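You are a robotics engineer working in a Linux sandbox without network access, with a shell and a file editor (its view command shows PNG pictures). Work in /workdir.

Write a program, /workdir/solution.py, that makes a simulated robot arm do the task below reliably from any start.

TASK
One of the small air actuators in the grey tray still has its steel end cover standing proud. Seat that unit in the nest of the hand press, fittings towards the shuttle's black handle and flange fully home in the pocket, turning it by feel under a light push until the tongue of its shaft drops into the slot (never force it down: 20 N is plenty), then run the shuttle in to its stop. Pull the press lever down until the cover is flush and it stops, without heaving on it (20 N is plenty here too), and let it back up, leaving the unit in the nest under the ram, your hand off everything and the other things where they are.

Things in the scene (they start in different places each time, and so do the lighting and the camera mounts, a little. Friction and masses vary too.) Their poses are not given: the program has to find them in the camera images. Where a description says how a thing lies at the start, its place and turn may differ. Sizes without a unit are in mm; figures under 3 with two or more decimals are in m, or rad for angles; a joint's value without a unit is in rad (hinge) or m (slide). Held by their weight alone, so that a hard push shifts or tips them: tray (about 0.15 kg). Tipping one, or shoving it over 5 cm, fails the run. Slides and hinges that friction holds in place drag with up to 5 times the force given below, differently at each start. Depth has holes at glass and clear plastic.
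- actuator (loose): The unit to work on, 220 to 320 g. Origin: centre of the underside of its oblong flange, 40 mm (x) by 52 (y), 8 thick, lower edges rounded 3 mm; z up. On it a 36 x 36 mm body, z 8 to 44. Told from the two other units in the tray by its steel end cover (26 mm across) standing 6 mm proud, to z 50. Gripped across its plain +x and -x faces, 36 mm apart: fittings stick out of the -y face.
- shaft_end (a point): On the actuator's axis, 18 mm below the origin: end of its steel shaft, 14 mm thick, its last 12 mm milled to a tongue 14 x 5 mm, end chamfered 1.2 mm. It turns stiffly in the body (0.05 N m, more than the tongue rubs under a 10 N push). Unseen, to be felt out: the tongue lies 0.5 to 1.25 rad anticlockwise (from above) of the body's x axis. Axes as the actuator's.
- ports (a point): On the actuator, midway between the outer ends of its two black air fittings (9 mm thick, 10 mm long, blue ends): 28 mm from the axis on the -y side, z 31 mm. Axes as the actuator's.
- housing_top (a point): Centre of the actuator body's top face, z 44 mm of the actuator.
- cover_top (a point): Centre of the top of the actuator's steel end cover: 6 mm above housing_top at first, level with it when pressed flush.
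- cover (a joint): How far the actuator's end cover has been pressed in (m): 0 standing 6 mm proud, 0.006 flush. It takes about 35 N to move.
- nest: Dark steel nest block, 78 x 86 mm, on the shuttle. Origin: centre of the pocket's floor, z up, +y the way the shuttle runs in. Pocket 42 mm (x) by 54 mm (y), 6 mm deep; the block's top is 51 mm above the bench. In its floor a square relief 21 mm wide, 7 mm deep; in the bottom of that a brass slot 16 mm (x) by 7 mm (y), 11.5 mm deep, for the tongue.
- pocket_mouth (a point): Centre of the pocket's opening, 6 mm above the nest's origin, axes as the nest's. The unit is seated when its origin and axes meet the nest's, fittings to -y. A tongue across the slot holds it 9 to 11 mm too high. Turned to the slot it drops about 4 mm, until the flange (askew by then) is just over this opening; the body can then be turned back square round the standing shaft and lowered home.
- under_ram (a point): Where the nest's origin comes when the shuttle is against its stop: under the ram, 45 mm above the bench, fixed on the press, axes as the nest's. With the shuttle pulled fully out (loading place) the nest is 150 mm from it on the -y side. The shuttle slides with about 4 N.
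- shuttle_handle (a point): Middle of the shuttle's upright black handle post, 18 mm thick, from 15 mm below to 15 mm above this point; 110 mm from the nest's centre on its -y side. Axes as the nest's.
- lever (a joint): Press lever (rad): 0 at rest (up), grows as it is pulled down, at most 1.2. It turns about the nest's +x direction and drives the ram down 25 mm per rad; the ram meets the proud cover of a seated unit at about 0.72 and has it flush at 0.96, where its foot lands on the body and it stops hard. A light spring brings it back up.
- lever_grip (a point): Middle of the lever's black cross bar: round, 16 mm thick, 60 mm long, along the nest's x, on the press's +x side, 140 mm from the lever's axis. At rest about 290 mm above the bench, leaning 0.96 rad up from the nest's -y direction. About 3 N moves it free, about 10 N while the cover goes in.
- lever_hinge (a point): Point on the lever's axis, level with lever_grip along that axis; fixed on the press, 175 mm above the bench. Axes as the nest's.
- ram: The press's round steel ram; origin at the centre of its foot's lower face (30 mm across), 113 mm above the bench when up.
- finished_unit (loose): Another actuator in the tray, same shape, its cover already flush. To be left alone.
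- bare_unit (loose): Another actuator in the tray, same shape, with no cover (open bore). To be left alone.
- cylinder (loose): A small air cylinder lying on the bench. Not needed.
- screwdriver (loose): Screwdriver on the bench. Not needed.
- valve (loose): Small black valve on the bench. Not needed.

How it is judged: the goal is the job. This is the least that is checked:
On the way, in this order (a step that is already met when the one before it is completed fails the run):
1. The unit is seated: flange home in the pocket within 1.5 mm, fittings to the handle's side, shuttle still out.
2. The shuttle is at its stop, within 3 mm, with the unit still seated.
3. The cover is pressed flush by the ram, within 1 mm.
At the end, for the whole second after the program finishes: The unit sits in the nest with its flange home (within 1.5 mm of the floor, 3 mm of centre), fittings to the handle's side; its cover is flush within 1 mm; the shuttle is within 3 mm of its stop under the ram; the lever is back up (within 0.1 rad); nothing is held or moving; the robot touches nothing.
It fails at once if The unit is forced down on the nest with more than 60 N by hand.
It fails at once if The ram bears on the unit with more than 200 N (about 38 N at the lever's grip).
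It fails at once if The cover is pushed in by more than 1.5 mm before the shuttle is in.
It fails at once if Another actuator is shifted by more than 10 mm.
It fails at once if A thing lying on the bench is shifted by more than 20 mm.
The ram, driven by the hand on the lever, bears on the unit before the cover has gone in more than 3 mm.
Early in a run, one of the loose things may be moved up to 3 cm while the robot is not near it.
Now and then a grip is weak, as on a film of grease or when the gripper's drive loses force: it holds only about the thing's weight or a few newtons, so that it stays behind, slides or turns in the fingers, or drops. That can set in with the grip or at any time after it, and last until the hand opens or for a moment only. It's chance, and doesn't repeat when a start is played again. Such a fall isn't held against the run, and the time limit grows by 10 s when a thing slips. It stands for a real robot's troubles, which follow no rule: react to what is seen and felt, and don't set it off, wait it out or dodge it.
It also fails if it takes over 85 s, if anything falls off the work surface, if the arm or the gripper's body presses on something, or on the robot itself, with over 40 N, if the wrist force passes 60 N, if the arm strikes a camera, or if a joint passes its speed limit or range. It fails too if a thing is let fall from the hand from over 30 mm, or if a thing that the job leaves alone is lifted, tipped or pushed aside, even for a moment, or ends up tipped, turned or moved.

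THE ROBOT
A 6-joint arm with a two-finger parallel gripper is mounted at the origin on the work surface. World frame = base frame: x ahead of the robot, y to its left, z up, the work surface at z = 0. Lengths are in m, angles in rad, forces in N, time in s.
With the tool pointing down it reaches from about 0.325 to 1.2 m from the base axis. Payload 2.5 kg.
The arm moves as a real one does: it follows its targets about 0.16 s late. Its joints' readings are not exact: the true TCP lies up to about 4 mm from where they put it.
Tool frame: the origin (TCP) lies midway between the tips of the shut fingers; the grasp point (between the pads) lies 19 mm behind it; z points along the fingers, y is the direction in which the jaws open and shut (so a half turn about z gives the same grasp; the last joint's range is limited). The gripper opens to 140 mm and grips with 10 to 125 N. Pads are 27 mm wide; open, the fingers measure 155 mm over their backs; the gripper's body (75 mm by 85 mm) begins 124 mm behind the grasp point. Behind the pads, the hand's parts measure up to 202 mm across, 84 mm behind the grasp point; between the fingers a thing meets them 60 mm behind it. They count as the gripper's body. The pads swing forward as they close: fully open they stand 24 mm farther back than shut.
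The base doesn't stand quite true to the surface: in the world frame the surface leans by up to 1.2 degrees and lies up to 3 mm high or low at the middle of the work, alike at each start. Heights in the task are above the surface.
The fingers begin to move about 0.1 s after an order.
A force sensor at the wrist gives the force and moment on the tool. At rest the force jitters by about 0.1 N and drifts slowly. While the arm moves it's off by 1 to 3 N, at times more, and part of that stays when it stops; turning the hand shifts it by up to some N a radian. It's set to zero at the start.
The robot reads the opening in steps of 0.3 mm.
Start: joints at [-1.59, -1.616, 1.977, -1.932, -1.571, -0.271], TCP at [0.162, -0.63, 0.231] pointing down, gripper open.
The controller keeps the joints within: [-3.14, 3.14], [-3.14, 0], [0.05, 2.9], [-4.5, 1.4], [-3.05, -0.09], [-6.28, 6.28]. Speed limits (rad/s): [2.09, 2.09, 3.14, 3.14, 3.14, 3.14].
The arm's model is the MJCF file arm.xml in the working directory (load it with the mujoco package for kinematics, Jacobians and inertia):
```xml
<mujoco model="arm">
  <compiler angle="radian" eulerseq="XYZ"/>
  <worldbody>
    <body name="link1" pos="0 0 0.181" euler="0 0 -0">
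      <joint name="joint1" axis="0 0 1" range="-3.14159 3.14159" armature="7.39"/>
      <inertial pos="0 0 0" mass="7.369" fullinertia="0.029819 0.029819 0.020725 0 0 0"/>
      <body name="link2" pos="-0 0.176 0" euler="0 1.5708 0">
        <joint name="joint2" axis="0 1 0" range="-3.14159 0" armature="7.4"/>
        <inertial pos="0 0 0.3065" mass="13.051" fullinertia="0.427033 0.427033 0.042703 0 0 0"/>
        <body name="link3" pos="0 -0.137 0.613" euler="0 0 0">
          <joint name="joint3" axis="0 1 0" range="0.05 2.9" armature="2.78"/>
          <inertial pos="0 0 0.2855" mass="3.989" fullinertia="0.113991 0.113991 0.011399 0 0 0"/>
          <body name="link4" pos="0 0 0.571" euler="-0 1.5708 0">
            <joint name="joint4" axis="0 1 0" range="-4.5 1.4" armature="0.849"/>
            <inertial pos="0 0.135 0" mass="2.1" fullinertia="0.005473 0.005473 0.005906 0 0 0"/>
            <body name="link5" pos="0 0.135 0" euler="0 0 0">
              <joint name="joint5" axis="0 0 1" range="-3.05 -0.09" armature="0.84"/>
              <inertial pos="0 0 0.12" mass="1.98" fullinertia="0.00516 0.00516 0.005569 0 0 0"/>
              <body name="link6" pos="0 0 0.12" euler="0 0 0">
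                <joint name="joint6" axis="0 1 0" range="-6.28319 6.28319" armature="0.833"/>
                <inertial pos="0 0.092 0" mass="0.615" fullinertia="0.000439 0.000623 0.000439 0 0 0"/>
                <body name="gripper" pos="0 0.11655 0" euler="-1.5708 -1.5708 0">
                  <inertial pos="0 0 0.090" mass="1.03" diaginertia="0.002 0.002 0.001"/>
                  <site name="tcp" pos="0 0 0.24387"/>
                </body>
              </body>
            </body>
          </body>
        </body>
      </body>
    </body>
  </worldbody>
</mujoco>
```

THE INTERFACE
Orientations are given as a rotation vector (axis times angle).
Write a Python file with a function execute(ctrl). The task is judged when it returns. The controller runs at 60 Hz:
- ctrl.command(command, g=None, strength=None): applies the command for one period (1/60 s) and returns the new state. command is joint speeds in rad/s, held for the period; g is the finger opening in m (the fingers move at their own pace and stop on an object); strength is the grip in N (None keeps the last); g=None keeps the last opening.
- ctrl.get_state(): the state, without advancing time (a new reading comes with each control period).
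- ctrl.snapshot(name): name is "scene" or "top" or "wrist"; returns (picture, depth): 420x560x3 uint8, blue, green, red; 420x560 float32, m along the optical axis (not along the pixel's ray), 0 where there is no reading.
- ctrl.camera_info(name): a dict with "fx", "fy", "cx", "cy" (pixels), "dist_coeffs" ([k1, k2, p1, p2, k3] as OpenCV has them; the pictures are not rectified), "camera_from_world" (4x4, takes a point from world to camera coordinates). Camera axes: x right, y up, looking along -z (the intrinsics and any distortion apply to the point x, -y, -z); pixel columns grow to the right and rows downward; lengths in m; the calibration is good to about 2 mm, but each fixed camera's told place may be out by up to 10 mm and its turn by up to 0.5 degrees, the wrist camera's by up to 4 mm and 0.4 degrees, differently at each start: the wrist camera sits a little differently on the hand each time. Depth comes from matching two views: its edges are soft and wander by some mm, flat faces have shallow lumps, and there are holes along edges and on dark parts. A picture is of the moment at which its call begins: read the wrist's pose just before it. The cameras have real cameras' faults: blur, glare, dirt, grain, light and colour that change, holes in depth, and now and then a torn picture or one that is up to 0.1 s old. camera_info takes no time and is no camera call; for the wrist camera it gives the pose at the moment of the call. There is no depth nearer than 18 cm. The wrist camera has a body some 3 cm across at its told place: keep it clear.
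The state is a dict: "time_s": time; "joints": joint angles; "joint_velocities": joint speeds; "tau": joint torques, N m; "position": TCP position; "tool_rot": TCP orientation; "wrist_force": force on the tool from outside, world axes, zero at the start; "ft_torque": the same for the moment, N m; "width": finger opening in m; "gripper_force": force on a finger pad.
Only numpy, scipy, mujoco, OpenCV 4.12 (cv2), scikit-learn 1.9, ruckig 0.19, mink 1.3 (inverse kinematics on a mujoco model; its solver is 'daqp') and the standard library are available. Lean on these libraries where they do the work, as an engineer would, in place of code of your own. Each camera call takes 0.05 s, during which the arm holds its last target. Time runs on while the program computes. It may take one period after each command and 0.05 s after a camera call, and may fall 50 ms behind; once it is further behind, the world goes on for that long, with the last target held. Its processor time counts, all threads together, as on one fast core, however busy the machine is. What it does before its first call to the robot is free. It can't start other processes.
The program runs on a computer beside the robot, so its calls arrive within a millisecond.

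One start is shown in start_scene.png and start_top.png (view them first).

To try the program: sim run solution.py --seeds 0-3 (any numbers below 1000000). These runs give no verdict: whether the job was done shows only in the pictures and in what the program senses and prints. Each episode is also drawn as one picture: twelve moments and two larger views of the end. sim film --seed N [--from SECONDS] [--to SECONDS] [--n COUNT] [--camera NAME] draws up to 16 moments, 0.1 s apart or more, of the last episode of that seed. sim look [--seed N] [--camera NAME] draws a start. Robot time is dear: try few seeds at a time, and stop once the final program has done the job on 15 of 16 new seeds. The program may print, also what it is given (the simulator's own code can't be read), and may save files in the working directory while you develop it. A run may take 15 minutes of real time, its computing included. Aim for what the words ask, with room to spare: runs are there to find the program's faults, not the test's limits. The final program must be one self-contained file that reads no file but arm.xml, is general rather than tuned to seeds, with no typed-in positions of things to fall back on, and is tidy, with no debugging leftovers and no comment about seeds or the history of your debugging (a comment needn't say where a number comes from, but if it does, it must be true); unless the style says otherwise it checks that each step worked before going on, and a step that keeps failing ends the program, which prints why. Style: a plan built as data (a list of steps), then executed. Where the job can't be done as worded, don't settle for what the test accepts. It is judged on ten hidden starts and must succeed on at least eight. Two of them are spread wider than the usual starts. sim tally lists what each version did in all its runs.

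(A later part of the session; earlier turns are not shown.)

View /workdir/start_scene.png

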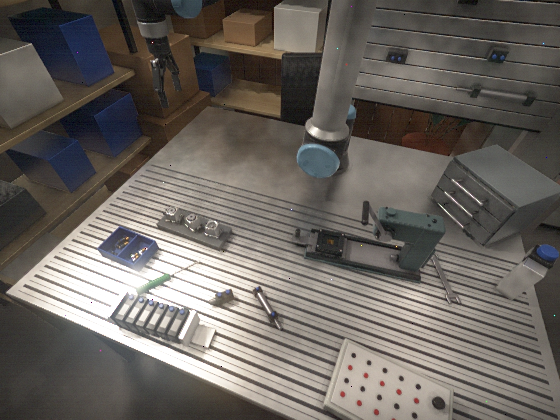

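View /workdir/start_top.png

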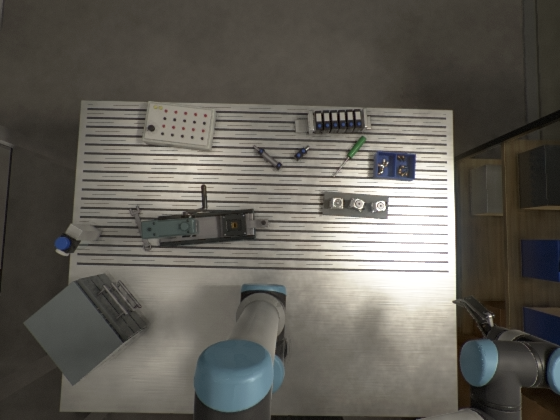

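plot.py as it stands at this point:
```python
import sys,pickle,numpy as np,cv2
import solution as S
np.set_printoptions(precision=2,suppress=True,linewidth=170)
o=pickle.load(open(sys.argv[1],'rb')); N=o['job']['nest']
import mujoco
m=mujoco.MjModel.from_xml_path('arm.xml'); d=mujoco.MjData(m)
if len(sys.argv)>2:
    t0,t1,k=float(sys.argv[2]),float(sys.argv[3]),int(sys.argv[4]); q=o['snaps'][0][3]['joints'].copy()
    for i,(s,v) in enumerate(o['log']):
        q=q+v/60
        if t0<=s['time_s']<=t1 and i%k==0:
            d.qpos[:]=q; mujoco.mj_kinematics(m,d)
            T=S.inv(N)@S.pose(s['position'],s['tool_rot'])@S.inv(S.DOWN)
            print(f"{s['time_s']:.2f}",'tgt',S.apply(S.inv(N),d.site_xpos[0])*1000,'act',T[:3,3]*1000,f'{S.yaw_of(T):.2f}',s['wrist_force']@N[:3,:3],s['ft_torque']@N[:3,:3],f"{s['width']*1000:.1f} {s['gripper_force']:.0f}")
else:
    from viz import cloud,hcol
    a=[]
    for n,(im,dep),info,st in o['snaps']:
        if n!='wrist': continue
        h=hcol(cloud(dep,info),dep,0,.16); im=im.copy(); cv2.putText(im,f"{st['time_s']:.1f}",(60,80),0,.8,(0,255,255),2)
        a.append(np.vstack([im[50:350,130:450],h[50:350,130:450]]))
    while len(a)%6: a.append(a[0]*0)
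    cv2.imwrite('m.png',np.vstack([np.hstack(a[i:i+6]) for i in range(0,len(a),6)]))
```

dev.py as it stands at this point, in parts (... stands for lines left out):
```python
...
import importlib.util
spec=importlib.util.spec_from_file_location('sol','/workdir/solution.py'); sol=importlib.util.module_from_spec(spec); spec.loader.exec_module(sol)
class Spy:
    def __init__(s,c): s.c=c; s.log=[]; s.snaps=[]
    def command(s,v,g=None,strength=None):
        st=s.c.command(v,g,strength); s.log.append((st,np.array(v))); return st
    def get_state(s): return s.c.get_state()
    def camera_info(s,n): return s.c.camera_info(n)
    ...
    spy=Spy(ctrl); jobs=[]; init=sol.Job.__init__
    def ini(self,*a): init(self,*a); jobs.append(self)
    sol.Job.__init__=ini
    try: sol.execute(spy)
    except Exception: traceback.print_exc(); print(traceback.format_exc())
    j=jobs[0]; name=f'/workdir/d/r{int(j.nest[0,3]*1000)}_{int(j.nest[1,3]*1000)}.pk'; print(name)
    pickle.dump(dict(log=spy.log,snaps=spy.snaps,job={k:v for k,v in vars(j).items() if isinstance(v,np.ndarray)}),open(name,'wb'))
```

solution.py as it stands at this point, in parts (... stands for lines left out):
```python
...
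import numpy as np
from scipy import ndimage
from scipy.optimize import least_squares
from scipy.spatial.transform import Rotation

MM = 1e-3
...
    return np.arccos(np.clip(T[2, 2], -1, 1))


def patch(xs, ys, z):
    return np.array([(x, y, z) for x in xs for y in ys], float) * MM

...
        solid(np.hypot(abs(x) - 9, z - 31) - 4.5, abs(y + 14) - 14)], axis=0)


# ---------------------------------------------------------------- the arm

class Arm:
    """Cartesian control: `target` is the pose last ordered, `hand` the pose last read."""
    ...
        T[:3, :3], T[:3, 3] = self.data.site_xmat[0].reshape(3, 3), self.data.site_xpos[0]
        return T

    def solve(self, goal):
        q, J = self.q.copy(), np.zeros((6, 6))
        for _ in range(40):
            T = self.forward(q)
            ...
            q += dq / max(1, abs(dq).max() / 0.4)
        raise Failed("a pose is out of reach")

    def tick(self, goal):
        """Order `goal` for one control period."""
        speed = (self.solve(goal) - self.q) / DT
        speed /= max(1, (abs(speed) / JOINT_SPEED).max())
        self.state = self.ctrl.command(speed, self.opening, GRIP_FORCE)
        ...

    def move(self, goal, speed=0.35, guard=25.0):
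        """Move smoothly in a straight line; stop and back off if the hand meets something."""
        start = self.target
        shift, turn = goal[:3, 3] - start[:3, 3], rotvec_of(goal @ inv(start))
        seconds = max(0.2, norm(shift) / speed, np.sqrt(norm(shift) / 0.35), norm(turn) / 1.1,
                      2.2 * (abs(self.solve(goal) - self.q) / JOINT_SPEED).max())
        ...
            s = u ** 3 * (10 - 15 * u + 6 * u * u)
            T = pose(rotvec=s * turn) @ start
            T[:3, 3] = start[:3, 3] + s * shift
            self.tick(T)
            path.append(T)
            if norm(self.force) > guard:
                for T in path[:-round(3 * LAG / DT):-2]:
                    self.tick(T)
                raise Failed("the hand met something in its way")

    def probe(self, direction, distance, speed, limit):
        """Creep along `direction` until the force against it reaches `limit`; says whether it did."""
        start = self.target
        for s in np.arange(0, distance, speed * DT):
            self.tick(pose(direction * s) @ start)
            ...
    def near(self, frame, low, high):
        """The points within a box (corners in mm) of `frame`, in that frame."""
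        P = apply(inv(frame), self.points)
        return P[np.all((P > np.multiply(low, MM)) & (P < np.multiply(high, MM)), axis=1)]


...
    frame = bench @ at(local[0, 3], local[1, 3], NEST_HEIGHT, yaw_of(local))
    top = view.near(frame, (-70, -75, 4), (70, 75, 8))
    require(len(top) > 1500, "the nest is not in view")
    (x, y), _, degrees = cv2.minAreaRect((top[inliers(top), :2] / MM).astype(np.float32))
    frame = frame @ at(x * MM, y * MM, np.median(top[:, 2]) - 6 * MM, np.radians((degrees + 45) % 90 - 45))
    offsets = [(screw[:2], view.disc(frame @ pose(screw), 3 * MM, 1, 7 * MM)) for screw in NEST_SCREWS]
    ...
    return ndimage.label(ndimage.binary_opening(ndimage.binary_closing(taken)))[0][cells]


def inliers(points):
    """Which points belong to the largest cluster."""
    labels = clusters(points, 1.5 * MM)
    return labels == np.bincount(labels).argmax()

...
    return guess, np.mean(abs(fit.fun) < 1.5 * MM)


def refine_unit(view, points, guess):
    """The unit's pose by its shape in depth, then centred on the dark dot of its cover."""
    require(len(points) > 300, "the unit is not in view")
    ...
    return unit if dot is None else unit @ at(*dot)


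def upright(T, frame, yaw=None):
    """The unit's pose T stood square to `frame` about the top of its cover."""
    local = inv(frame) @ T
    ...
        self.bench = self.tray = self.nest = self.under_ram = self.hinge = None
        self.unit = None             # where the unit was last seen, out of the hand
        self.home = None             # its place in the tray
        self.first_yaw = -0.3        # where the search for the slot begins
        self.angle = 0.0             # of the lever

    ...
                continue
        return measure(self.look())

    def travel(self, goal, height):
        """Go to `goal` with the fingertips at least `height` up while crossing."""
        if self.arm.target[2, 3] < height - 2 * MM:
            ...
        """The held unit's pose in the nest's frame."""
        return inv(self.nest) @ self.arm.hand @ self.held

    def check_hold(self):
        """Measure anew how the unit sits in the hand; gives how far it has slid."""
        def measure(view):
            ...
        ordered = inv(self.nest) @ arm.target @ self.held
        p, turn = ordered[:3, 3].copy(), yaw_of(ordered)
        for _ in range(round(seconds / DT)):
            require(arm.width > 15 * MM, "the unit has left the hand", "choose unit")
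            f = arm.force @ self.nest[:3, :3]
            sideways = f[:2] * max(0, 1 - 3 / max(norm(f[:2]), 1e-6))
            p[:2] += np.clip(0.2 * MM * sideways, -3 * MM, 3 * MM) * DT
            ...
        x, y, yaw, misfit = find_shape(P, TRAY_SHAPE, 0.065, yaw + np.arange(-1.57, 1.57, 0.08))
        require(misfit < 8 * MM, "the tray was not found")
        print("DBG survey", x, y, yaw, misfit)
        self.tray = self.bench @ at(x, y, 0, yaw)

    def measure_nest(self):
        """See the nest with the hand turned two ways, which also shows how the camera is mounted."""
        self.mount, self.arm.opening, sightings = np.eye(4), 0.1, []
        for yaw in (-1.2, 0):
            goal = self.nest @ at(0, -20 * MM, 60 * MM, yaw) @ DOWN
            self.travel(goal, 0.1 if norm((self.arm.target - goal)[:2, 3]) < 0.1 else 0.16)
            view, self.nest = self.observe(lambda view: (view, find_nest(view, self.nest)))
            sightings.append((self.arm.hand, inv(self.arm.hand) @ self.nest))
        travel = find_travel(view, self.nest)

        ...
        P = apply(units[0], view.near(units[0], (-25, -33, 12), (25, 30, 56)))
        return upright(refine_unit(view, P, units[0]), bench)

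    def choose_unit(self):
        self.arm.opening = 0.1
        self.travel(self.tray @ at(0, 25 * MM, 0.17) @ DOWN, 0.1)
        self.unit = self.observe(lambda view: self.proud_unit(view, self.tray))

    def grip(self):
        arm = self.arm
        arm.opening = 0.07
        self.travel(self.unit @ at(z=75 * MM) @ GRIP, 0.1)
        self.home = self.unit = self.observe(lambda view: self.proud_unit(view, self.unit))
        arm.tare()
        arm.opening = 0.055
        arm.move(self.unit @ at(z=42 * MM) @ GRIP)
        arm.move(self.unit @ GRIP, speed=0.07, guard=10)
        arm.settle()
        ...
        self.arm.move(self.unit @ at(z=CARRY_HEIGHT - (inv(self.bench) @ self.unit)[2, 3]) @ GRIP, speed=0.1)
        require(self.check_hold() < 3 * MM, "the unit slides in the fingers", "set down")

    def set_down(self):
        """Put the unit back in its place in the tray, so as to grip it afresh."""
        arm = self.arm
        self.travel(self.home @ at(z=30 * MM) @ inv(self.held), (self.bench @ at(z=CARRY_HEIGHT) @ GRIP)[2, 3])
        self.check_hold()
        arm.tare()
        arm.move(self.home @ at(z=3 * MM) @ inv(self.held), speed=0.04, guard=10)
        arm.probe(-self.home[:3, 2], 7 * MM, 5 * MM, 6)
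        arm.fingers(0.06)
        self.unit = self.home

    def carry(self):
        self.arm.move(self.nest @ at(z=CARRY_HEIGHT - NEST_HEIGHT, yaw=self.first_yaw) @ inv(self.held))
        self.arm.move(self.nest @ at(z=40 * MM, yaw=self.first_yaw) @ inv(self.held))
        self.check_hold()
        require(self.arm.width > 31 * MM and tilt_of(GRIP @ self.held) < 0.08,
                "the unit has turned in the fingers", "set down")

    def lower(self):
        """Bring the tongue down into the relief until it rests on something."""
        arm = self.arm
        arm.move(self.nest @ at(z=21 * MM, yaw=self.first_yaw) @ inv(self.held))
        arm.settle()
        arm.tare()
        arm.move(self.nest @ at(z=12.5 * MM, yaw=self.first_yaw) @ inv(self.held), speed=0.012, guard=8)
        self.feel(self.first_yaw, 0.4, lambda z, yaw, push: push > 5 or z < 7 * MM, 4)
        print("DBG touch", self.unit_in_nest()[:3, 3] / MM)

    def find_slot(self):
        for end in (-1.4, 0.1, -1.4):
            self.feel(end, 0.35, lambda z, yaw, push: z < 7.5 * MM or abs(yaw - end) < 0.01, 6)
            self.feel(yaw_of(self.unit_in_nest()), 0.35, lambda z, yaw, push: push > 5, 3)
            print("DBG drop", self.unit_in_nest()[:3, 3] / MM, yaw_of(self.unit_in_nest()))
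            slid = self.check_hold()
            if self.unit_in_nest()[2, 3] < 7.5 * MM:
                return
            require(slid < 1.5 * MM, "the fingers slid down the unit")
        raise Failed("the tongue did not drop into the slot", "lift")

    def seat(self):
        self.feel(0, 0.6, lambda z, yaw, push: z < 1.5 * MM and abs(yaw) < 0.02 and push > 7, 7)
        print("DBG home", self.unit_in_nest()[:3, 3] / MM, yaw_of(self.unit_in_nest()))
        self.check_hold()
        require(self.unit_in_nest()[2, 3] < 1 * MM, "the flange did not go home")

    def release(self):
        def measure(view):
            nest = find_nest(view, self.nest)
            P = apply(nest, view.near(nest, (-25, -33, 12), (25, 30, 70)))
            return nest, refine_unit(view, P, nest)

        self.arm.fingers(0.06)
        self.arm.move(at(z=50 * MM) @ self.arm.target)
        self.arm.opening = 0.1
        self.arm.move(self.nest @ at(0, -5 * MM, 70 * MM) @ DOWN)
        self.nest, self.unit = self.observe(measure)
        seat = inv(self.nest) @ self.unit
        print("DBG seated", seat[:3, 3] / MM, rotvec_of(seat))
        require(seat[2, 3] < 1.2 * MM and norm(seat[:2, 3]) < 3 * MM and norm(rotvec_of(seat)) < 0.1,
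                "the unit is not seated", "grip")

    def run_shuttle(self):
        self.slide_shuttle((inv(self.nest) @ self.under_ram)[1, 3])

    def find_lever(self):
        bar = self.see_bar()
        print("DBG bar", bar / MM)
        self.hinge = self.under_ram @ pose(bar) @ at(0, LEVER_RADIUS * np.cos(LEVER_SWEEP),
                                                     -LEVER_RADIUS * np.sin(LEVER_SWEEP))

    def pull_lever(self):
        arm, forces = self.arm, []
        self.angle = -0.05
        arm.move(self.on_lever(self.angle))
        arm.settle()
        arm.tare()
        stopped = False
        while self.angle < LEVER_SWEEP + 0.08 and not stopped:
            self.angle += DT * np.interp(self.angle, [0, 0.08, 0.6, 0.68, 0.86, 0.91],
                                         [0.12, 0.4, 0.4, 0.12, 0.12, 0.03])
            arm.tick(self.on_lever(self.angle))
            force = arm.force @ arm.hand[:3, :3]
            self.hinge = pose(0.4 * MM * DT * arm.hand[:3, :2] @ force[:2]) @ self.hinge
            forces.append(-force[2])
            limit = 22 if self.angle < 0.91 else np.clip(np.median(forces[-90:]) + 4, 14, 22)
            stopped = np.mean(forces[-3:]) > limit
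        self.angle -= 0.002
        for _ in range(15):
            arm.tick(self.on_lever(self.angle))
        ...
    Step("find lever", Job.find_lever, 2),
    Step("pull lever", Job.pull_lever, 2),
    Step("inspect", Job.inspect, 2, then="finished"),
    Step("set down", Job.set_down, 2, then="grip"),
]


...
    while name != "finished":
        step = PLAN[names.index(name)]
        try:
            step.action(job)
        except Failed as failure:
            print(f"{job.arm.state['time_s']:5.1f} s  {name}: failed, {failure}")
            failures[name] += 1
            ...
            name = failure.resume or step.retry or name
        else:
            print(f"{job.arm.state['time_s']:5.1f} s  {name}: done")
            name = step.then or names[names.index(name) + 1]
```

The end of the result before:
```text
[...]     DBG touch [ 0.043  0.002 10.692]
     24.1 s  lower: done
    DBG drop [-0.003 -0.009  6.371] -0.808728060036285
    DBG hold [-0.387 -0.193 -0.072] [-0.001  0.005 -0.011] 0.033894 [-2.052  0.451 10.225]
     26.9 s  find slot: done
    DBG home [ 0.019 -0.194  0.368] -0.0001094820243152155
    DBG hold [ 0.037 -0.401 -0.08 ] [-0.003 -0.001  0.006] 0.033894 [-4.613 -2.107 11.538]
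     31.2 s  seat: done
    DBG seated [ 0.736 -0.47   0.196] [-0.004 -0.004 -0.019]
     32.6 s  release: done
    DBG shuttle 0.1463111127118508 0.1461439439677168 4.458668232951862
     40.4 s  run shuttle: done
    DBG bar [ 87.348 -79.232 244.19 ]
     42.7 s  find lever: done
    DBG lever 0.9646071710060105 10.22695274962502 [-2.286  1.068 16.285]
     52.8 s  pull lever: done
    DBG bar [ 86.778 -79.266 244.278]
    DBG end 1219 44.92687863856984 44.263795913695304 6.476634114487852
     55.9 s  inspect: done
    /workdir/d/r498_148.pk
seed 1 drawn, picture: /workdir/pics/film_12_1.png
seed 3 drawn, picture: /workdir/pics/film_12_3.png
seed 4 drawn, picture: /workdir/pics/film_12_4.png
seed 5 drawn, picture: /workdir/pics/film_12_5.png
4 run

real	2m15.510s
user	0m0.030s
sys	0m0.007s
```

```bash
cd /workdir; python plot.py d/r501_281.pk 10 14.2 5; sim film --seed 3 --from 11.4 --to 13.2 --n 12 --camera wrist
```

```text
10.06 tgt [  -2.44 -580.41   -4.13] act [  -2.13 -580.77   -3.74] 0.24 [ 0.24 -0.52  4.28] [-0.14 -0.1  -0.01] 33.6 59
10.14 tgt [  -2.44 -580.41   -3.24] act [  -2.13 -580.77   -3.73] 0.24 [ 0.48 -0.87  3.22] [-0.25 -0.22 -0.01] 33.6 59
10.22 tgt [  -2.45 -580.41    0.63] act [  -2.41 -580.46   -3.58] 0.24 [-0.04 -0.19 -3.36] [ 0.01 -0.    0.  ] 33.6 59
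10.31 tgt [  -2.47 -580.42    8.46] act [  -2.71 -580.11   -1.8 ] 0.24 [-0.89 -0.7  -3.72] [ 0.   -0.01 -0.  ] 33.6 59
10.39 tgt [  -2.5  -580.42   20.09] act [  -2.78 -580.03    3.17] 0.24 [-0.06  0.94 -4.56] [ 0.   -0.02  0.  ] 33.6 59
10.47 tgt [  -2.53 -580.43   34.49] act [  -2.79 -580.06   11.71] 0.24 [-0.66 -0.01 -4.7 ] [-0.   -0.01  0.  ] 33.6 59
10.56 tgt [  -2.57 -580.45   50.12] act [  -2.74 -580.17   23.49] 0.24 [-0.13  0.8  -3.44] [ 0.   -0.02  0.  ] 33.6 59
10.64 tgt [  -2.6  -580.46   65.22] act [  -2.66 -580.31   37.52] 0.24 [-1.03 -0.28 -4.46] [ 0.   -0.02  0.  ] 33.6 59
10.72 tgt [  -2.63 -580.47   78.11] act [  -2.57 -580.45   52.35] 0.24 [ 1.3   0.16 -4.41] [-0.   -0.02 -0.  ] 33.6 59
10.81 tgt [  -2.65 -580.48   87.54] act [  -2.52 -580.55   66.38] 0.24 [-0.48  1.23 -3.25] [ 0.   -0.02  0.  ] 33.6 59
10.89 tgt [  -2.66 -580.49   92.95] act [  -2.5  -580.6    78.13] 0.24 [-0.27 -0.17 -3.32] [-0.   -0.01  0.01] 33.6 59
10.97 tgt [  -2.66 -580.49   94.82] act [  -2.52 -580.6    86.57] 0.24 [ 0.5  -0.2  -2.07] [-0.   -0.02  0.  ] 33.6 59
11.06 tgt [  -2.66 -580.49   94.94] act [  -2.57 -580.56   91.46] 0.24 [-0.42  0.32 -1.8 ] [-0.   -0.01 -0.  ] 33.6 59
11.14 tgt [  -2.66 -580.49   94.94] act [  -2.66 -580.47   93.58] 0.24 [ 0.04 -0.11 -3.16] [ 0.   -0.02 -0.01] 33.6 59
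11.22 tgt [  -2.66 -580.49   94.94] act [  -2.75 -580.39   94.32] 0.24 [-0.16  0.   -2.81] [ 0.01 -0.01 -0.  ] 33.6 59
11.31 tgt [  -2.66 -580.49   94.94] act [  -2.78 -580.36   94.57] 0.24 [-0.05 -0.07 -3.39] [ 0.   -0.01  0.  ] 33.6 59
11.39 tgt [  -2.66 -580.49   94.94] act [  -2.81 -580.32   94.65] 0.24 [-0.13 -0.21 -3.22] [ 0.   -0.02 -0.  ] 33.6 59
11.47 tgt [  -2.66 -580.49   94.94] act [  -2.82 -580.32   94.67] 0.24 [-0.17 -0.05 -3.3 ] [ 0.   -0.02 -0.  ] 33.6 59
11.56 tgt [  -2.66 -580.49   94.94] act [  -2.82 -580.32   94.69] 0.24 [-0.1  -0.17 -3.39] [ 0.   -0.02 -0.  ] 33.6 59
11.64 tgt [  -2.66 -580.49   94.94] act [  -2.82 -580.31   94.69] 0.24 [-0.16 -0.11 -3.3 ] [ 0.   -0.02 -0.01] 33.6 59
11.72 tgt [  -2.66 -580.49   94.94] act [  -2.82 -580.31   94.69] 0.24 [-0.11 -0.15 -3.17] [ 0.01 -0.02 -0.  ] 33.6 60
11.86 tgt [  -2.66 -579.91   94.94] act [  -2.77 -580.37   94.77] 0.24 [-0.06 -0.18 -2.16] [ 0.   -0.01 -0.  ] 35.0 18
11.94 tgt [  -2.63 -574.5    94.95] act [  -2.68 -580.11   94.89] 0.24 [ 0.1  -0.27 -0.52] [-0.08 -0.02  0.  ] 14.0 0
12.03 tgt [  -2.54 -560.29   94.97] act [  -2.62 -577.35   94.96] 0.23 [ 0.17 -1.8  -0.73] [-0.2  -0.02  0.01] 0.0 0
12.11 tgt [  -2.4  -535.53   95.01] act [  -2.49 -568.76   94.99] 0.22 [-0.15 -2.37  0.38] [-0.3  -0.01  0.01] 0.0 0
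12.19 tgt [  -2.19 -500.31   95.07] act [  -2.21 -551.61   95.03] 0.20 [-0.55 -3.6   0.59] [-0.34 -0.01 -0.01] 0.0 0
12.28 tgt [  -1.93 -456.21   95.14] act [  -1.63 -524.71   95.18] 0.17 [-1.47 -2.11  1.99] [-0.33 -0.    0.01] 0.0 0
12.36 tgt [  -1.63 -405.86   95.22] act [  -0.84 -488.29   95.34] 0.12 [ 0.81 -1.93 -1.43] [-0.27 -0.01 -0.  ] 0.0 0
12.44 tgt [  -1.31 -352.6    95.3 ] act [   0.1  -444.01   95.47] 0.07 [ 0.88 -2.18 -1.69] [-0.17 -0.01 -0.01] 0.0 0
12.53 tgt [  -1.   -300.07   95.39] act [   0.98 -394.53   95.54] 0.01 [-0.03 -3.24  1.75] [-0.06 -0.02 -0.  ] 0.0 0
12.61 tgt [  -0.72 -251.85   95.46] act [   1.63 -343.12   95.58] -0.06 [ 0.19 -0.5  -0.6 ] [ 0.05 -0.03  0.01] 0.0 0
12.69 tgt [  -0.47 -211.03   95.53] act [   1.91 -293.21   95.62] -0.12 [0.77 2.61 0.72] [ 0.17 -0.02  0.  ] 0.0 0
12.78 tgt [  -0.29 -179.89   95.58] act [   1.8  -248.02   95.65] -0.17 [ 0.84  1.13 -1.04] [ 0.27 -0.02  0.01] 0.0 0
12.86 tgt [  -0.17 -159.43   95.61] act [   1.37 -210.21   95.61] -0.22 [-1.23  2.12 -1.34] [ 0.32 -0.02 -0.  ] 0.0 0
12.94 tgt [  -0.11 -149.07   95.63] act [   0.86 -181.63   95.67] -0.25 [2.14 3.32 0.21] [ 0.34 -0.02  0.  ] 0.0 0
13.03 tgt [  -0.09 -146.2    95.63] act [   0.41 -162.85   95.71] -0.28 [0.95 1.81 0.55] [ 0.31 -0.01 -0.  ] 0.0 0
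13.11 tgt [  -0.09 -146.12   94.57] act [   0.1  -152.79   95.68] -0.29 [-0.43  0.95 -0.44] [ 0.21 -0.01  0.01] 0.0 0
13.19 tgt [  -0.09 -146.12   82.94] act [   0.09 -148.55   95.02] -0.30 [0.08 0.37 0.39] [ 0.08 -0.01  0.01] 0.0 0
13.28 tgt [  -0.09 -146.12   65.04] act [   0.46 -147.     89.43] -0.30 [-0.23 -1.7   1.46] [ 0.03 -0.03  0.  ] 0.0 0
13.36 tgt [  -0.09 -146.12   55.98] act [   0.47 -146.45   77.17] -0.30 [ 0.12 -0.59  1.54] [ 0.01 -0.04  0.  ] 0.0 0
13.44 tgt [  -0.09 -146.12   55.63] act [  -0.1  -146.23   65.16] -0.30 [ 0.25 -0.2  -1.93] [-0.   -0.   -0.01] 0.0 0
13.53 tgt [  -0.09 -146.12   55.63] act [  -0.36 -146.14   59.1 ] -0.30 [ 0.07 -0.72 -2.11] [ 0.01 -0.    0.  ] 0.0 0
13.61 tgt [  -0.09 -146.12   55.63] act [  -0.29 -146.12   56.79] -0.30 [-0.01 -0.45 -1.36] [-0.   -0.03 -0.  ] 0.0 0
13.69 tgt [  -0.09 -146.12   55.63] act [  -0.18 -146.12   56.03] -0.30 [-0.04 -0.3  -0.28] [-0.   -0.02  0.01] 0.0 0
13.78 tgt [  -0.09 -146.12   55.63] act [  -0.12 -146.12   55.77] -0.30 [ 0.05 -0.39 -0.12] [-0.01 -0.03 -0.  ] 0.0 0
13.86 tgt [  -0.09 -146.12   55.63] act [  -0.1  -146.12   55.68] -0.30 [ 0.04 -0.39 -0.2 ] [-0.01 -0.03  0.  ] 0.0 0
13.99 tgt [  -0.09 -146.12   55.63] act [  -0.09 -146.12   55.65] -0.30 [ 0.07 -0.29 -0.08] [-0.   -0.02  0.01] 0.0 0
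14.12 tgt [  -0.09 -146.12   55.63] act [  -0.08 -146.12   55.64] -0.30 [ 0.12 -0.14 -0.15] [ 0.   -0.02  0.  ] 0.0 0
picture: /workdir/pics/part_0_3.png
```

View /workdir/pics/part_0_3.png

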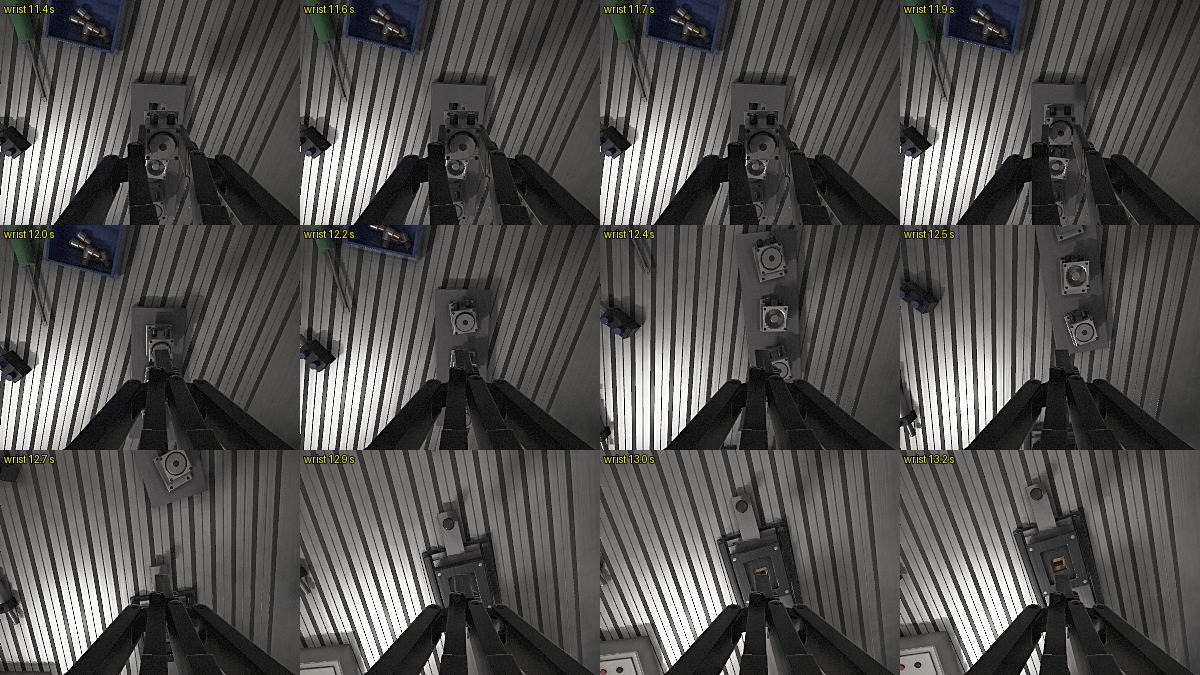

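```bash
cd /workdir; cp solution.py v1.py; python - <<'E'
s=open('solution.py').read()
def rep(a,b,n=1):
    global s
    assert s.count(a)>=1,a
    s=s.replace(a,b) if n==0 else s.replace(a,b,n)
def between(a,b,new):
    global s
    i=s.index(a); j=s.index(b,i); s=s[:i]+new+s[j:]
rep('from scipy.spatial.transform','from scipy.spatial import cKDTree\nfrom scipy.spatial.transform')
rep('''def patch(xs''','''def inside(points, low, high):
    """Which points lie within the box with these corners (in mm)."""
    return np.all((points > np.multiply(low, MM)) & (points < np.multiply(high, MM)), axis=1)


def patch(xs''')
rep('''        return P[np.all((P > np.multiply(low, MM)) & (P < np.multiply(high, MM)), axis=1)]''','''        return P[inside(P, low, high)]''')
rep('''# ---------------------------------------------------------------- the arm
''','''def lean_and_yaw(hand):
    """A hand pose as (position, the rotation vector that leans it from pointing down, its yaw)."""
    T = hand @ inv(DOWN)
    yaw = yaw_of(T)
    return hand[:3, 3], rotvec_of(T @ at(yaw=-yaw)), yaw


def hand_boxes(opening):
    """Boxes (corners in mm, in the hand's frame) round the fingers, linkage, body, camera and wrist."""
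    w = opening / MM / 2
    return [((-15, w - 1, -50), (15, w + 10, 1)), ((-15, -w - 10, -50), (15, 1 - w, 1)),
            ((-20, w, -70), (20, w + 30, -40)), ((-20, -w - 30, -70), (20, -w, -40)),
            ((-24, -w - 52, -145), (24, w + 52, -70)), ((-52, -52, -260), (52, 52, -140)),
            ((50, -50, -260), (115, 35, -195)), ((-75, -75, -430), (75, 75, -260))]


def grasps():
    """(hand pose in the unit's frame, width gripped): across the plain faces, or fittings to back."""
    for angle in np.radians(np.arange(-150, 151, 15)):
        options = [(pose((0, 0, (27 if abs(angle) < 1.6 else 12) * MM), (angle, 0, 0)), 36 * MM)]
        if abs(angle) < 1.1:
            options.append((at(0, -5 * MM, 31 * MM, np.pi / 2) @ pose(rotvec=(angle, 0, 0)), 46 * MM))
        for centre, width in options:
            for flip in (0, np.pi):
                yield centre @ at(z=-8 * MM, yaw=flip) @ DOWN, width


# ---------------------------------------------------------------- the arm
''')
rep('''    def solve(self, goal):
        q, J = self.q.copy(), np.zeros((6, 6))''','''    def solve(self, goal, seed):
        q, J = seed.copy(), np.zeros((6, 6))''')
rep('''        speed = (self.solve(goal) - self.q) / DT''','''        speed = (self.solve(goal, self.q) - self.q) / DT''')
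rep('''    def tick(self, goal):''','''    def roomy(self, goal):
        """Whether the arm can take this pose with its wrist well clear of the bench and of its own base."""
        try:
            q = self.solve(goal, self.q)
        except Failed:
            return False
        wrist = self.data.xpos[4:7]
        return q[2] < 2.55 and wrist[:, 2].min() > 0.2 and norm(wrist[:, :2], axis=1).min() > 0.26

    def tick(self, goal):''')
between('        start = self.target\n        shift, turn','            self.tick(T)\n            path.append','''        (p0, lean0, yaw0), (p1, lean1, yaw1) = lean_and_yaw(self.target), lean_and_yaw(goal)
        if abs(yaw1 - yaw0) > 2 * np.pi - 0.5:
            yaw1 -= np.sign(yaw1 - yaw0) * 2 * np.pi

        def along(s):
            return pose(p0 + s * (p1 - p0), lean0 + s * (lean1 - lean0)) @ at(yaw=yaw0 + s * (yaw1 - yaw0)) @ DOWN

        joints = [self.q]
        for s in np.arange(1, 7) / 6:
            joints.append(self.solve(along(s), joints[-1]))
        seconds = max(0.2, norm(p1 - p0) / speed, np.sqrt(norm(p1 - p0) / 0.35), norm(lean1 - lean0) / 0.9,
                      1.9 * 6 * (abs(np.diff(joints, axis=0)) / JOINT_SPEED).max())
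        path, steps = [self.target], int(seconds / DT)
        for u in np.arange(1, steps + 1) / steps:
            T = along(u ** 3 * (10 - 15 * u + 6 * u * u))
''')
between('def refine_unit','def upright','''def fit_best(points, guesses):
    """The best fit of the unit's shape to `points`, starting from the likeliest of `guesses`."""
    require(len(points) > 300, "the unit is not in view")
    points = points[::max(1, len(points) // 500)]

    def misfit(T, scale):
        return np.minimum(abs(unit_distance(apply(inv(T), points))), scale).mean()

    fits = [fit_unit(points, T) for T in sorted(guesses, key=lambda T: misfit(T, 5 * MM))[:5]]
    unit, share = min(fits, key=lambda fit: misfit(fit[0], 3 * MM))
    print("DBG fit", [round(f[1], 2) for f in fits])
    require(share > 0.6, "what is in view does not have the unit's shape")
    return unit


def refine_unit(view, points, guess):
    """The unit's pose by its shape in depth, then centred on the dark dot of its cover."""
    unit = fit_best(points, [guess])
    dot = view.disc(unit @ at(z=COVER_TOP), 4 * MM, -1, 2.5 * MM)
    return unit if dot is None else unit @ at(*dot)


def face_guesses(points):
    """The 24 poses of the unit that put one of its faces on the largest flat patch of `points`."""
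    require(len(points) > 300, "the unit is not in view")
    P = points[::max(1, len(points) // 800)]
    a, b, c = P[np.random.default_rng(0).integers(len(P), size=(3, 300))]
    normals = np.cross(b - a, c - a) + 1e-12
    normals /= norm(normals, axis=1, keepdims=True)
    on_plane = abs(normals @ P.T - (normals * a).sum(1, keepdims=True)) < 0.8 * MM
    flat = P[on_plane[on_plane.sum(1).argmax()]]
    normal = np.linalg.svd(flat - flat.mean(0), full_matrices=False)[2][2]
    plane = pose(flat.mean(0), Rotation.align_vectors(normal * np.sign(normal[2]), (0, 0, 1))[0].as_rotvec())
    flat = apply(inv(plane), flat)
    labels = clusters(flat, 3 * MM)
    (x, y), _, degrees = cv2.minAreaRect((flat[labels == np.bincount(labels).argmax(), :2] / MM).astype(np.float32))
    faces = [at(z=BODY_TOP), pose(rotvec=(np.pi, 0, 0))] + [
        at(z=26 * MM, yaw=k * np.pi / 2) @ pose((18 * MM, 0, 0), (0, np.pi / 2, 0)) for k in range(4)]
    return [plane @ at(x * MM, y * MM, 0, np.radians(degrees + 90 * k)) @ inv(face)
            for face in faces for k in range(4)]


def new_points(points, before, tolerance):
    """Those of `points` that lie away from everything in `before`."""
    return points[cKDTree(before, balanced_tree=False).query(points, distance_upper_bound=tolerance)[0] > tolerance]


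''')
rep('''        self.first_yaw = -0.3 ''','''        self.first_sight = {}        # by fixed camera: what stood on the bench at the start
        self.scenery = []            # the same as the wrist camera saw it
        self.pick = self.drop = None  # for a fallen unit: (grasp, width), and the pose to set it down in
        self.first_yaw = -0.3 ''')
rep('''    def travel(self, goal, height):''','''    def standing(self, view, low):
        """The points of a view that are more than `low` above the bench, leaving out the hand."""
        P = apply(self.bench, view.near(self.bench @ at(*-self.bench[:2, 3]), (200, -800, low / MM), (1100, 800, 320))
                  - (*self.bench[:2, 3], 0))
        return P[~inside(apply(inv(self.arm.hand), P), (-130, -130, -500), (130, 130, 8))]

    def without_unit(self, points, margin):
        """`points` less those that belonged to the unit standing in the tray."""
        return points[~inside(apply(inv(self.home), points), (-22 - margin, -30 - margin, 3), (22 + margin, 28 + margin, 70))]

    def clear(self, hand, opening, obstacles):
        """Whether the hand fits at this pose between the bench and `obstacles`."""
        boxes, P = hand_boxes(opening), apply(inv(hand), obstacles)
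        corners = np.vstack([patch(*np.transpose(box)[:2], z) for box in boxes for z in np.transpose(box)[2]])
        return (apply(inv(self.bench) @ hand, corners)[:, 2].min() > 0
                and sum(inside(P, *box).sum() for box in boxes) < 4 and self.arm.roomy(hand))

    def travel(self, goal, height):''')
between('    def check_hold','    def feel','''    def require_held(self):
        require(self.arm.width > 15 * MM, "the unit has left the hand", "search")

    def check_hold(self):
        """Measure anew how the unit sits in the hand; gives how far it has slid."""
        def measure(view):
            self.require_held()
            hand, half = self.arm.hand, self.arm.width / MM / 2 - 1
            P = apply(hand, view.near(hand, (-50, -half, -55), (50, half, 35)))
            P = P[apply(inv(self.bench), P)[:, 2] > NEST_HEIGHT + 12 * MM]
            slides = [at(z=dz * MM) @ hand @ self.held for dz in range(-36, 13, 3)]
            guess = min(slides, key=lambda T: np.minimum(abs(unit_distance(apply(inv(T), P[::10]))), 4 * MM).sum())
            return refine_unit(view, P, guess)

        self.require_held()
        unit, frame = self.observe(measure), self.arm.hand @ inv(GRIP)
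        print("DBG hold", (inv(frame) @ unit)[:3, 3] / MM, rotvec_of(inv(frame) @ unit), self.arm.width, self.arm.force)
        if norm(rotvec_of(inv(frame) @ unit)) < 0.05:
            unit = upright(unit, frame, yaw=0)
        before, self.held = self.held, inv(self.arm.hand) @ unit
        return norm((self.held - before)[:3, 3])

''')
rep('''            require(arm.width > 15 * MM, "the unit has left the hand", "choose unit")\n''','''            self.require_held()\n''')
rep('''        self.tray = self.bench @ at(x, y, 0, yaw)
''','''        self.tray = self.bench @ at(x, y, 0, yaw)
        self.first_sight = {"top": self.standing(view, 5 * MM),
                            "scene": self.standing(View(self.ctrl, "scene"), -5 * MM)}
''')
rep('''            sightings.append((self''','''            self.scenery.append(self.standing(view, 4 * MM)[::2])
            sightings.append((self''')
between('    def choose_unit','    def grip','''    def choose_unit(self):
        self.arm.opening = 0.1
        self.travel(self.tray @ at(0, 25 * MM, 0.17) @ DOWN, 0.1)
        view, self.unit = self.observe(lambda view: (view, self.proud_unit(view, self.tray)))
        self.home = self.drop = self.unit
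        self.scenery.append(self.standing(view, 4 * MM))

''')
rep('''        self.home = self.unit = self.observe(lambda view: self.proud_unit(view, self.unit))
''','''        self.unit = self.observe(lambda view: self.proud_unit(view, self.unit))
        if norm((self.unit - self.home)[:3, 3]) < 0.04:
            self.drop = self.unit
''')
between('    def set_down','    def carry','''    def set_down(self):
        """Put the unit down at `drop`, so as to grip it afresh."""
        arm, up = self.arm, self.bench[:3, 2]
        self.travel(pose(up * 50 * MM) @ self.drop @ inv(self.held), 0.14)
        self.check_hold()
        arm.tare()
        arm.move(pose(up * 24 * MM) @ self.drop @ inv(self.held), guard=10)
        arm.move(pose(up * 3 * MM) @ self.drop @ inv(self.held), speed=0.03, guard=8)
        arm.probe(-up, 8 * MM, 5 * MM, 6)
        arm.fingers(arm.width + 22 * MM)
        arm.move(arm.target @ at(z=-60 * MM))
        self.unit = self.drop
        require(tilt_of(self.drop) < 0.1, "the unit has to be turned once more", "search")

    def search(self):
        """Find the unit after it has left the hand: by what is new on the bench, then from close by."""
        arm = self.arm
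        arm.opening = 0.1
        place = self.under_ram @ at(0, -0.33, 0.2) @ DOWN
        self.travel(place, 0.14)
        arm.settle()
        spots = []
        for name, before in self.first_sight.items():
            P = self.standing(View(self.ctrl, name), 18 * MM)
            P = new_points(P[P[:, 2] < 0.12], self.without_unit(before, 12), 9 * MM)
            P = P[norm(P[:, :2] - place[:2, 3], axis=1) < 0.5]
            if len(P):
                crowds = cKDTree(P).query_ball_point(P, 30 * MM)
                spots.append(P[max(crowds, key=len)])
        print("DBG spots", [(len(P), P.mean(0)) for P in spots])
        require(spots, "the unit is nowhere to be seen")
        spot = max(spots, key=len).mean(0)
        above = at(*spot[:2], 0, yaw_of(self.nest)) @ at(0, 30 * MM, spot[2] + 0.1) @ DOWN
        press = self.first_sight["top"][self.first_sight["top"][:, 2] > 0.1]
        views = [at(z=dz) @ above @ at(x=dx) for dz in (0, 0.05, 0.1, 0.2) for dx in (0, 0.03, 0.06, 0.09)]
        arm.move(next((T for T in views if self.clear(T, 0.12, press)), views[-1]))
        scenery = self.without_unit(np.vstack(self.scenery), 3)

        def measure(view):
            P = self.standing(view, 5 * MM)
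            close = norm(P[:, :2] - spot[:2], axis=1) < 60 * MM
            new = new_points(P[close], scenery, 4 * MM)
            require(len(new) > 300, "the unit is not in view")
            new = new[inliers(new, 3 * MM)]
            return fit_best(new, face_guesses(new)), P[~close]

        self.unit, others = self.observe(measure)
        local = inv(self.bench) @ self.unit
        print("DBG fallen", self.unit[:3, 3], local[2, :3], yaw_of(self.unit))
        if tilt_of(local) > 0.06:
            self.plan_righting(np.vstack([scenery[::4], others[::8], press]))

    def plan_righting(self, obstacles):
        """Choose a grasp of the fallen unit with which it can be stood in its place in the tray."""
        options = []
        for grasp, width in grasps():
            for turn in np.arange(-3, 4) * np.pi / 4:
                drop = self.home @ at(yaw=turn)
                hands = self.unit @ grasp, drop @ grasp
                leans, yaws = zip(*((norm(lean), yaw) for _, lean, yaw in map(lean_and_yaw, hands)))
                if max(leans) < 1.1 and max(np.abs(yaws)) < 2.8:
                    cost = np.square(leans).sum() + 0.1 * (np.abs(yaws).sum() + abs(turn)) + 30 * width
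                    options.append((cost, grasp, width, drop))
        for _, grasp, width, drop in sorted(options, key=lambda option: option[0]):
            if all(self.clear(T @ grasp @ at(z=-back), width + 22 * MM, obstacles)
                   for T in (self.unit, drop) for back in (0, 40 * MM)):
                self.pick, self.drop = (grasp, width), drop
                print("DBG plan", len(options), width, lean_and_yaw(self.unit @ grasp), lean_and_yaw(drop @ grasp))
                return
        raise Failed("the unit lies where the hand cannot stand it up")

    def pick_fallen(self):
        arm, (grasp, width) = self.arm, self.pick
        goal = self.unit @ grasp
        arm.opening = width + 20 * MM
        self.travel(goal @ at(z=-50 * MM), 0.14)
        arm.settle()
        arm.tare()
        arm.move(goal @ at(z=-7 * MM), speed=0.06, guard=10)
        if arm.probe(goal[:3, 2], 7 * MM, 10 * MM, 4):
            arm.move(at(z=3 * MM) @ arm.target)
        arm.fingers(0.0)
        require(abs(arm.width - width) < 6 * MM, "the fingers did not close on the unit")
        self.held = inv(grasp)
        arm.move(at(z=0.14 - goal[2, 3]) @ arm.target, speed=0.15)

''')
rep('''def inliers(points):
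    """Which points belong to the largest cluster."""
    labels = clusters(points, 1.5 * MM)''','''def inliers(points, cell):
    """Which points belong to the largest cluster."""
    labels = clusters(points, cell)''')
rep('top[inliers(top), :2]','top[inliers(top, 1.5 * MM), :2]')
rep('''    labels = clusters(flat, 3 * MM)
''','')
rep('flat[labels == np.bincount(labels).argmax(), :2]','flat[inliers(flat, 3 * MM), :2]')
rep('''        P = apply(self.bench, view.near(self.bench @ at(*-self.bench[:2, 3]), (200, -800, low / MM), (1100, 800, 320))
                  - (*self.bench[:2, 3], 0))
''','''        height = apply(inv(self.bench), view.points)[:, 2]
        P = view.points[(height > low) & inside(view.points, (250, -800, -50), (1100, 800, 320))]
''')
rep('''        self.arm.move(self.nest @ at(z=40 * MM, yaw''','''        self.require_held()
        self.arm.move(self.nest @ at(z=40 * MM, yaw''')
rep('''    Step("set down", Job.set_down, 2, then="grip"),
''','''    Step("search", Job.search, 3),
    Step("pick fallen", Job.pick_fallen, 3, retry="search"),
    Step("set down", Job.set_down, 3, then="grip"),
''')
rep('''        if tilt_of(local) > 0.06:
            self.plan_righting(np.vstack([scenery[::4], others[::8], press]))
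''','''        if tilt_of(local) < 0.06:
            return "grip"
        self.plan_righting(np.vstack([scenery[::4], others[::8], press]))
''')
rep('''            step.action(job)
''','''            chosen = step.action(job)
''')
rep('name = step.then or','name = chosen or step.then or')
open('solution.py','w').write(s)

d=open('dev.py').read()
d=d.replace("        st=s.c.command(v,g,strength);","""        t=s.c.get_state()['time_s']
        if s.t0 is not None and 0<t-s.t0<.3: g=.06
        st=s.c.command(v,g,strength);""").replace("s.snaps=[]","s.snaps=[]; s.t0=None")
d=d.replace("    try: sol.execute","""    import json,os
    if os.path.exists('/workdir/drop.json'):
        cfg=json.load(open('/workdir/drop.json')); i=[p.name for p in sol.PLAN].index(cfg['step']); act=sol.PLAN[i].action
        def wrapped(job):
            if spy.t0 is None:
                dt=np.random.default_rng().uniform(*cfg['dt']); spy.t0=job.arm.state['time_s']+dt; print('TEST drop at',spy.t0,dt)
            return act(job)
        sol.PLAN[i]=sol.PLAN[i]._replace(action=wrapped)
        if cfg.get('until'):
            k=[p.name for p in sol.PLAN].index(cfg['until']); sol.PLAN[k]=sol.PLAN[k]._replace(then='finished')
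    try: sol.execute""").replace("if isinstance(v,np.ndarray)","if k not in('ctrl','arm')").replace("j.nest[0,3]*1000)}_{int(j.nest[1,3]*1000)}","time.time()*10)%100000}")
open('dev.py','w').write(d)
E
echo '{"step":"carry","dt":[0.3,0.9],"until":"lower"}' > drop.json; rm d/r*; time sim run dev.py --seeds 6-9 2>&1 | grep -v "DBG survey\|DBG mount"
```

```text
seed 6: stopped at 16.58 s: the force at the wrist passed 60 N (16.58 s, 0.13 s of it while the program computed)
  peaks (forces smoothed over 0.04 s; joint_speed as a share of its limit): {'wrist_N': 102.86, 'joint_speed': 0.65}
  printed:
      0.0 s  survey: done
      6.0 s  measure nest: done
    DBG fit [np.float64(0.95)]
      7.4 s  choose unit: done
    DBG fit [np.float64(0.94)]
     10.2 s  grip: done
    DBG fit [np.float64(0.97)]
    DBG hold [-0.004 -0.086 -0.781] [-0.    -0.002 -0.008] 0.033356 [ 0.011 -0.134 -2.737]
     11.9 s  lift: done
    TEST drop at 12.71310184507608 0.7798018450760813
    DBG again the unit has left the hand
    DBG again the unit has left the hand
     14.0 s  carry: failed, the unit has left the hand
    DBG spots [(25, array([ 0.591, -0.18 ,  0.022])), (203, array([0.513, 0.318, 0.062]))]
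seed 7: ran (22.52 s, 1.12 s of it while the program computed)
  peaks (forces smoothed over 0.04 s; joint_speed as a share of its limit): {'wrist_N': 11.64, 'joint_speed': 0.67}
  printed:
      0.0 s  survey: done
      5.4 s  measure nest: done
    DBG fit [np.float64(0.95)]
      6.8 s  choose unit: done
    DBG fit [np.float64(0.95)]
      9.7 s  grip: done
    DBG fit [np.float64(0.97)]
    DBG hold [ 0.381  0.365 -0.309] [ 0.004 -0.008  0.004] 0.033624999999999995 [ 0.08  -0.094 -2.566]
     11.4 s  lift: done
    TEST drop at 11.86789902873197 0.45959902873196934
     12.8 s  carry: failed, the unit has left the hand
    DBG spots [(11, array([ 0.816, -0.25 ,  0.021])), (171, array([ 0.53 , -0.107,  0.043]))]
    DBG fit [np.float64(0.93), np.float64(0.91), np.float64(0.79), np.float64(0.79), np.float64(0.68)]
    DBG fallen [ 0.55  -0.11   0.021] [0.003 0.963 0.268] -1.3512789317326463
     15.6 s  search: failed, the unit lies where the hand cannot stand it up
    DBG spots [(8, array([ 0.625, -0.096,  0.03 ])), (172, array([ 0.53 , -0.106,  0.044]))]
    DBG fit [np.float64(0.93), np.float64(0.91), np.float64(0.78), np.float64(0.77), np.float64(0.65)]
    DBG fallen [ 0.551 -0.11   0.021] [-0.012  0.964  0.265] -1.3677181718478224
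     18.2 s  search: failed, the unit lies where the hand cannot stand it up
    DBG spots [(11, array([0.692, 0.194, 0.039])), (166, array([ 0.532, -0.108,  0.042]))]
    DBG fit [np.float64(0.92), np.float64(0.9), np.float64(0.8), np.float64(0.8), np.float64(0.7)]
    DBG fallen [ 0.551 -0.11   0.021] [0.009 0.964 0.265] -1.3536617941594318
     20.8 s  search: failed, the unit lies where the hand cannot stand it up
    Stopped: 'search' keeps failing.
    /workdir/d/r2060.pk
seed 8: ran (38.43 s, 0.37 s of it while the program computed)
  peaks (forces smoothed over 0.04 s; joint_speed as a share of its limit): {'wrist_N': 11.44, 'joint_speed': 0.66}
  printed:
      0.0 s  survey: done
      5.9 s  measure nest: done
    DBG fit [np.float64(0.93)]
      7.3 s  choose unit: done
    DBG fit [np.float64(0.95)]
     10.2 s  grip: done
    DBG fit [np.float64(0.96)]
    DBG hold [-0.079  0.046 -0.444] [ 0.001  0.003 -0.011] 0.033624999999999995 [-0.006  0.054 -2.773]
     11.8 s  lift: done
    TEST drop at 12.406431195165599 0.5564311951655989
     13.0 s  carry: failed, the unit has left the hand
    DBG spots [(92, array([ 0.544, -0.244,  0.027])), (176, array([0.567, 0.024, 0.027]))]
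    DBG fit [np.float64(0.92), np.float64(0.88), np.float64(0.75), np.float64(0.73), np.float64(0.63)]
    DBG fallen [0.535 0.018 0.017] [-0.999  0.008 -0.049] 0.5377879562803044
    DBG plan 28 0.046 (array([0.559, 0.026, 0.01 ]), array([-0.413,  0.738, -0.   ]), np.float64(-1.0415794902873128)) (array([ 0.55 , -0.223,  0.048]), array([ 0.734, -0.269, -0.   ]), np.float64(-0.36619640404415543))
     15.6 s  search: done
     21.0 s  pick fallen: done
    DBG fit [np.float64(0.97)]
    DBG hold [ -4.755 -20.186  -0.318] [-0.618  0.62   1.465] 0.042770999999999997 [-0.923 -1.756 -4.03 ]
     26.3 s  set down: done
    DBG fit [np.float64(0.96)]
     29.7 s  grip: done
    DBG fit [np.float64(0.96)]
    DBG hold [ 0.079  0.55  -0.397] [ 0.008 -0.002 -0.01 ] 0.033624999999999995 [ 0.057 -0.138 -2.826]
     31.4 s  lift: done
    DBG fit [np.float64(0.97)]
    DBG hold [ 0.286  0.525 -0.421] [ 0.005 -0.007 -0.001] 0.033624999999999995 [-1.913  0.591 -2.447]
     34.4 s  carry: done
    DBG touch [ 0.05  -0.019 10.166]
     37.1 s  lower: done
    /workdir/d/r2321.pk
seed 9: ran (22.47 s, 0.71 s of it while the program computed)
  peaks (forces smoothed over 0.04 s; joint_speed as a share of its limit): {'wrist_N': 9.9, 'joint_speed': 0.67}
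  printed:
      0.0 s  survey: done
      5.4 s  measure nest: done
    DBG fit [np.float64(0.95)]
      7.1 s  choose unit: done
    DBG fit [np.float64(0.96)]
      9.9 s  grip: done
    DBG fit [np.float64(0.97)]
    DBG hold [ 0.662 -0.022 -0.542] [ 0.001 -0.011  0.013] 0.033624999999999995 [-0.16  -0.038 -2.268]
     11.6 s  lift: done
    TEST drop at 12.000778526046226 0.3590785260462255
     12.8 s  carry: failed, the unit has left the hand
    DBG spots [(11, array([0.713, 0.207, 0.052])), (184, array([ 0.553, -0.06 ,  0.032]))]
    DBG fit [np.float64(0.9), np.float64(0.82), np.float64(0.64), np.float64(0.63), np.float64(0.39)]
    DBG fallen [ 0.544 -0.083  0.024] [ 0.007 -0.978 -0.211] -0.5449016845423853
     15.5 s  search: failed, the unit lies where the hand cannot stand it up
    DBG spots [(10, array([0.767, 0.231, 0.072])), (173, array([ 0.554, -0.058,  0.03 ]))]
    DBG fit [np.float64(0.89), np.float64(0.82), np.float64(0.61), np.float64(0.62), np.float64(0.41)]
    DBG fallen [ 0.544 -0.083  0.024] [ 0.011 -0.98  -0.198] -0.5538874312572031
     18.2 s  search: failed, the unit lies where the hand cannot stand it up
    DBG spots [(11, array([0.743, 0.224, 0.108])), (183, array([ 0.554, -0.057,  0.031]))]
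    DBG fit [np.float64(0.88), np.float64(0.8), np.float64(0.61), np.float64(0.61), np.float64(0.39)]
    DBG fallen [ 0.543 -0.083  0.024] [ 0.011 -0.979 -0.204] -0.5603351872142027
     20.9 s  search: failed, the unit lies where the hand cannot stand it up
    Stopped: 'search' keeps failing.
    /workdir/d/r2047.pk
seed 6 drawn, picture: /workdir/pics/film_16_6.png
seed 7 drawn, picture: /workdir/pics/film_16_7.png
seed 8 drawn, picture: /workdir/pics/film_16_8.png
seed 9 drawn, picture: /workdir/pics/film_16_9.png
4 run

real	1m20.707s
user	0m0.037s
sys	0m0.013s
```

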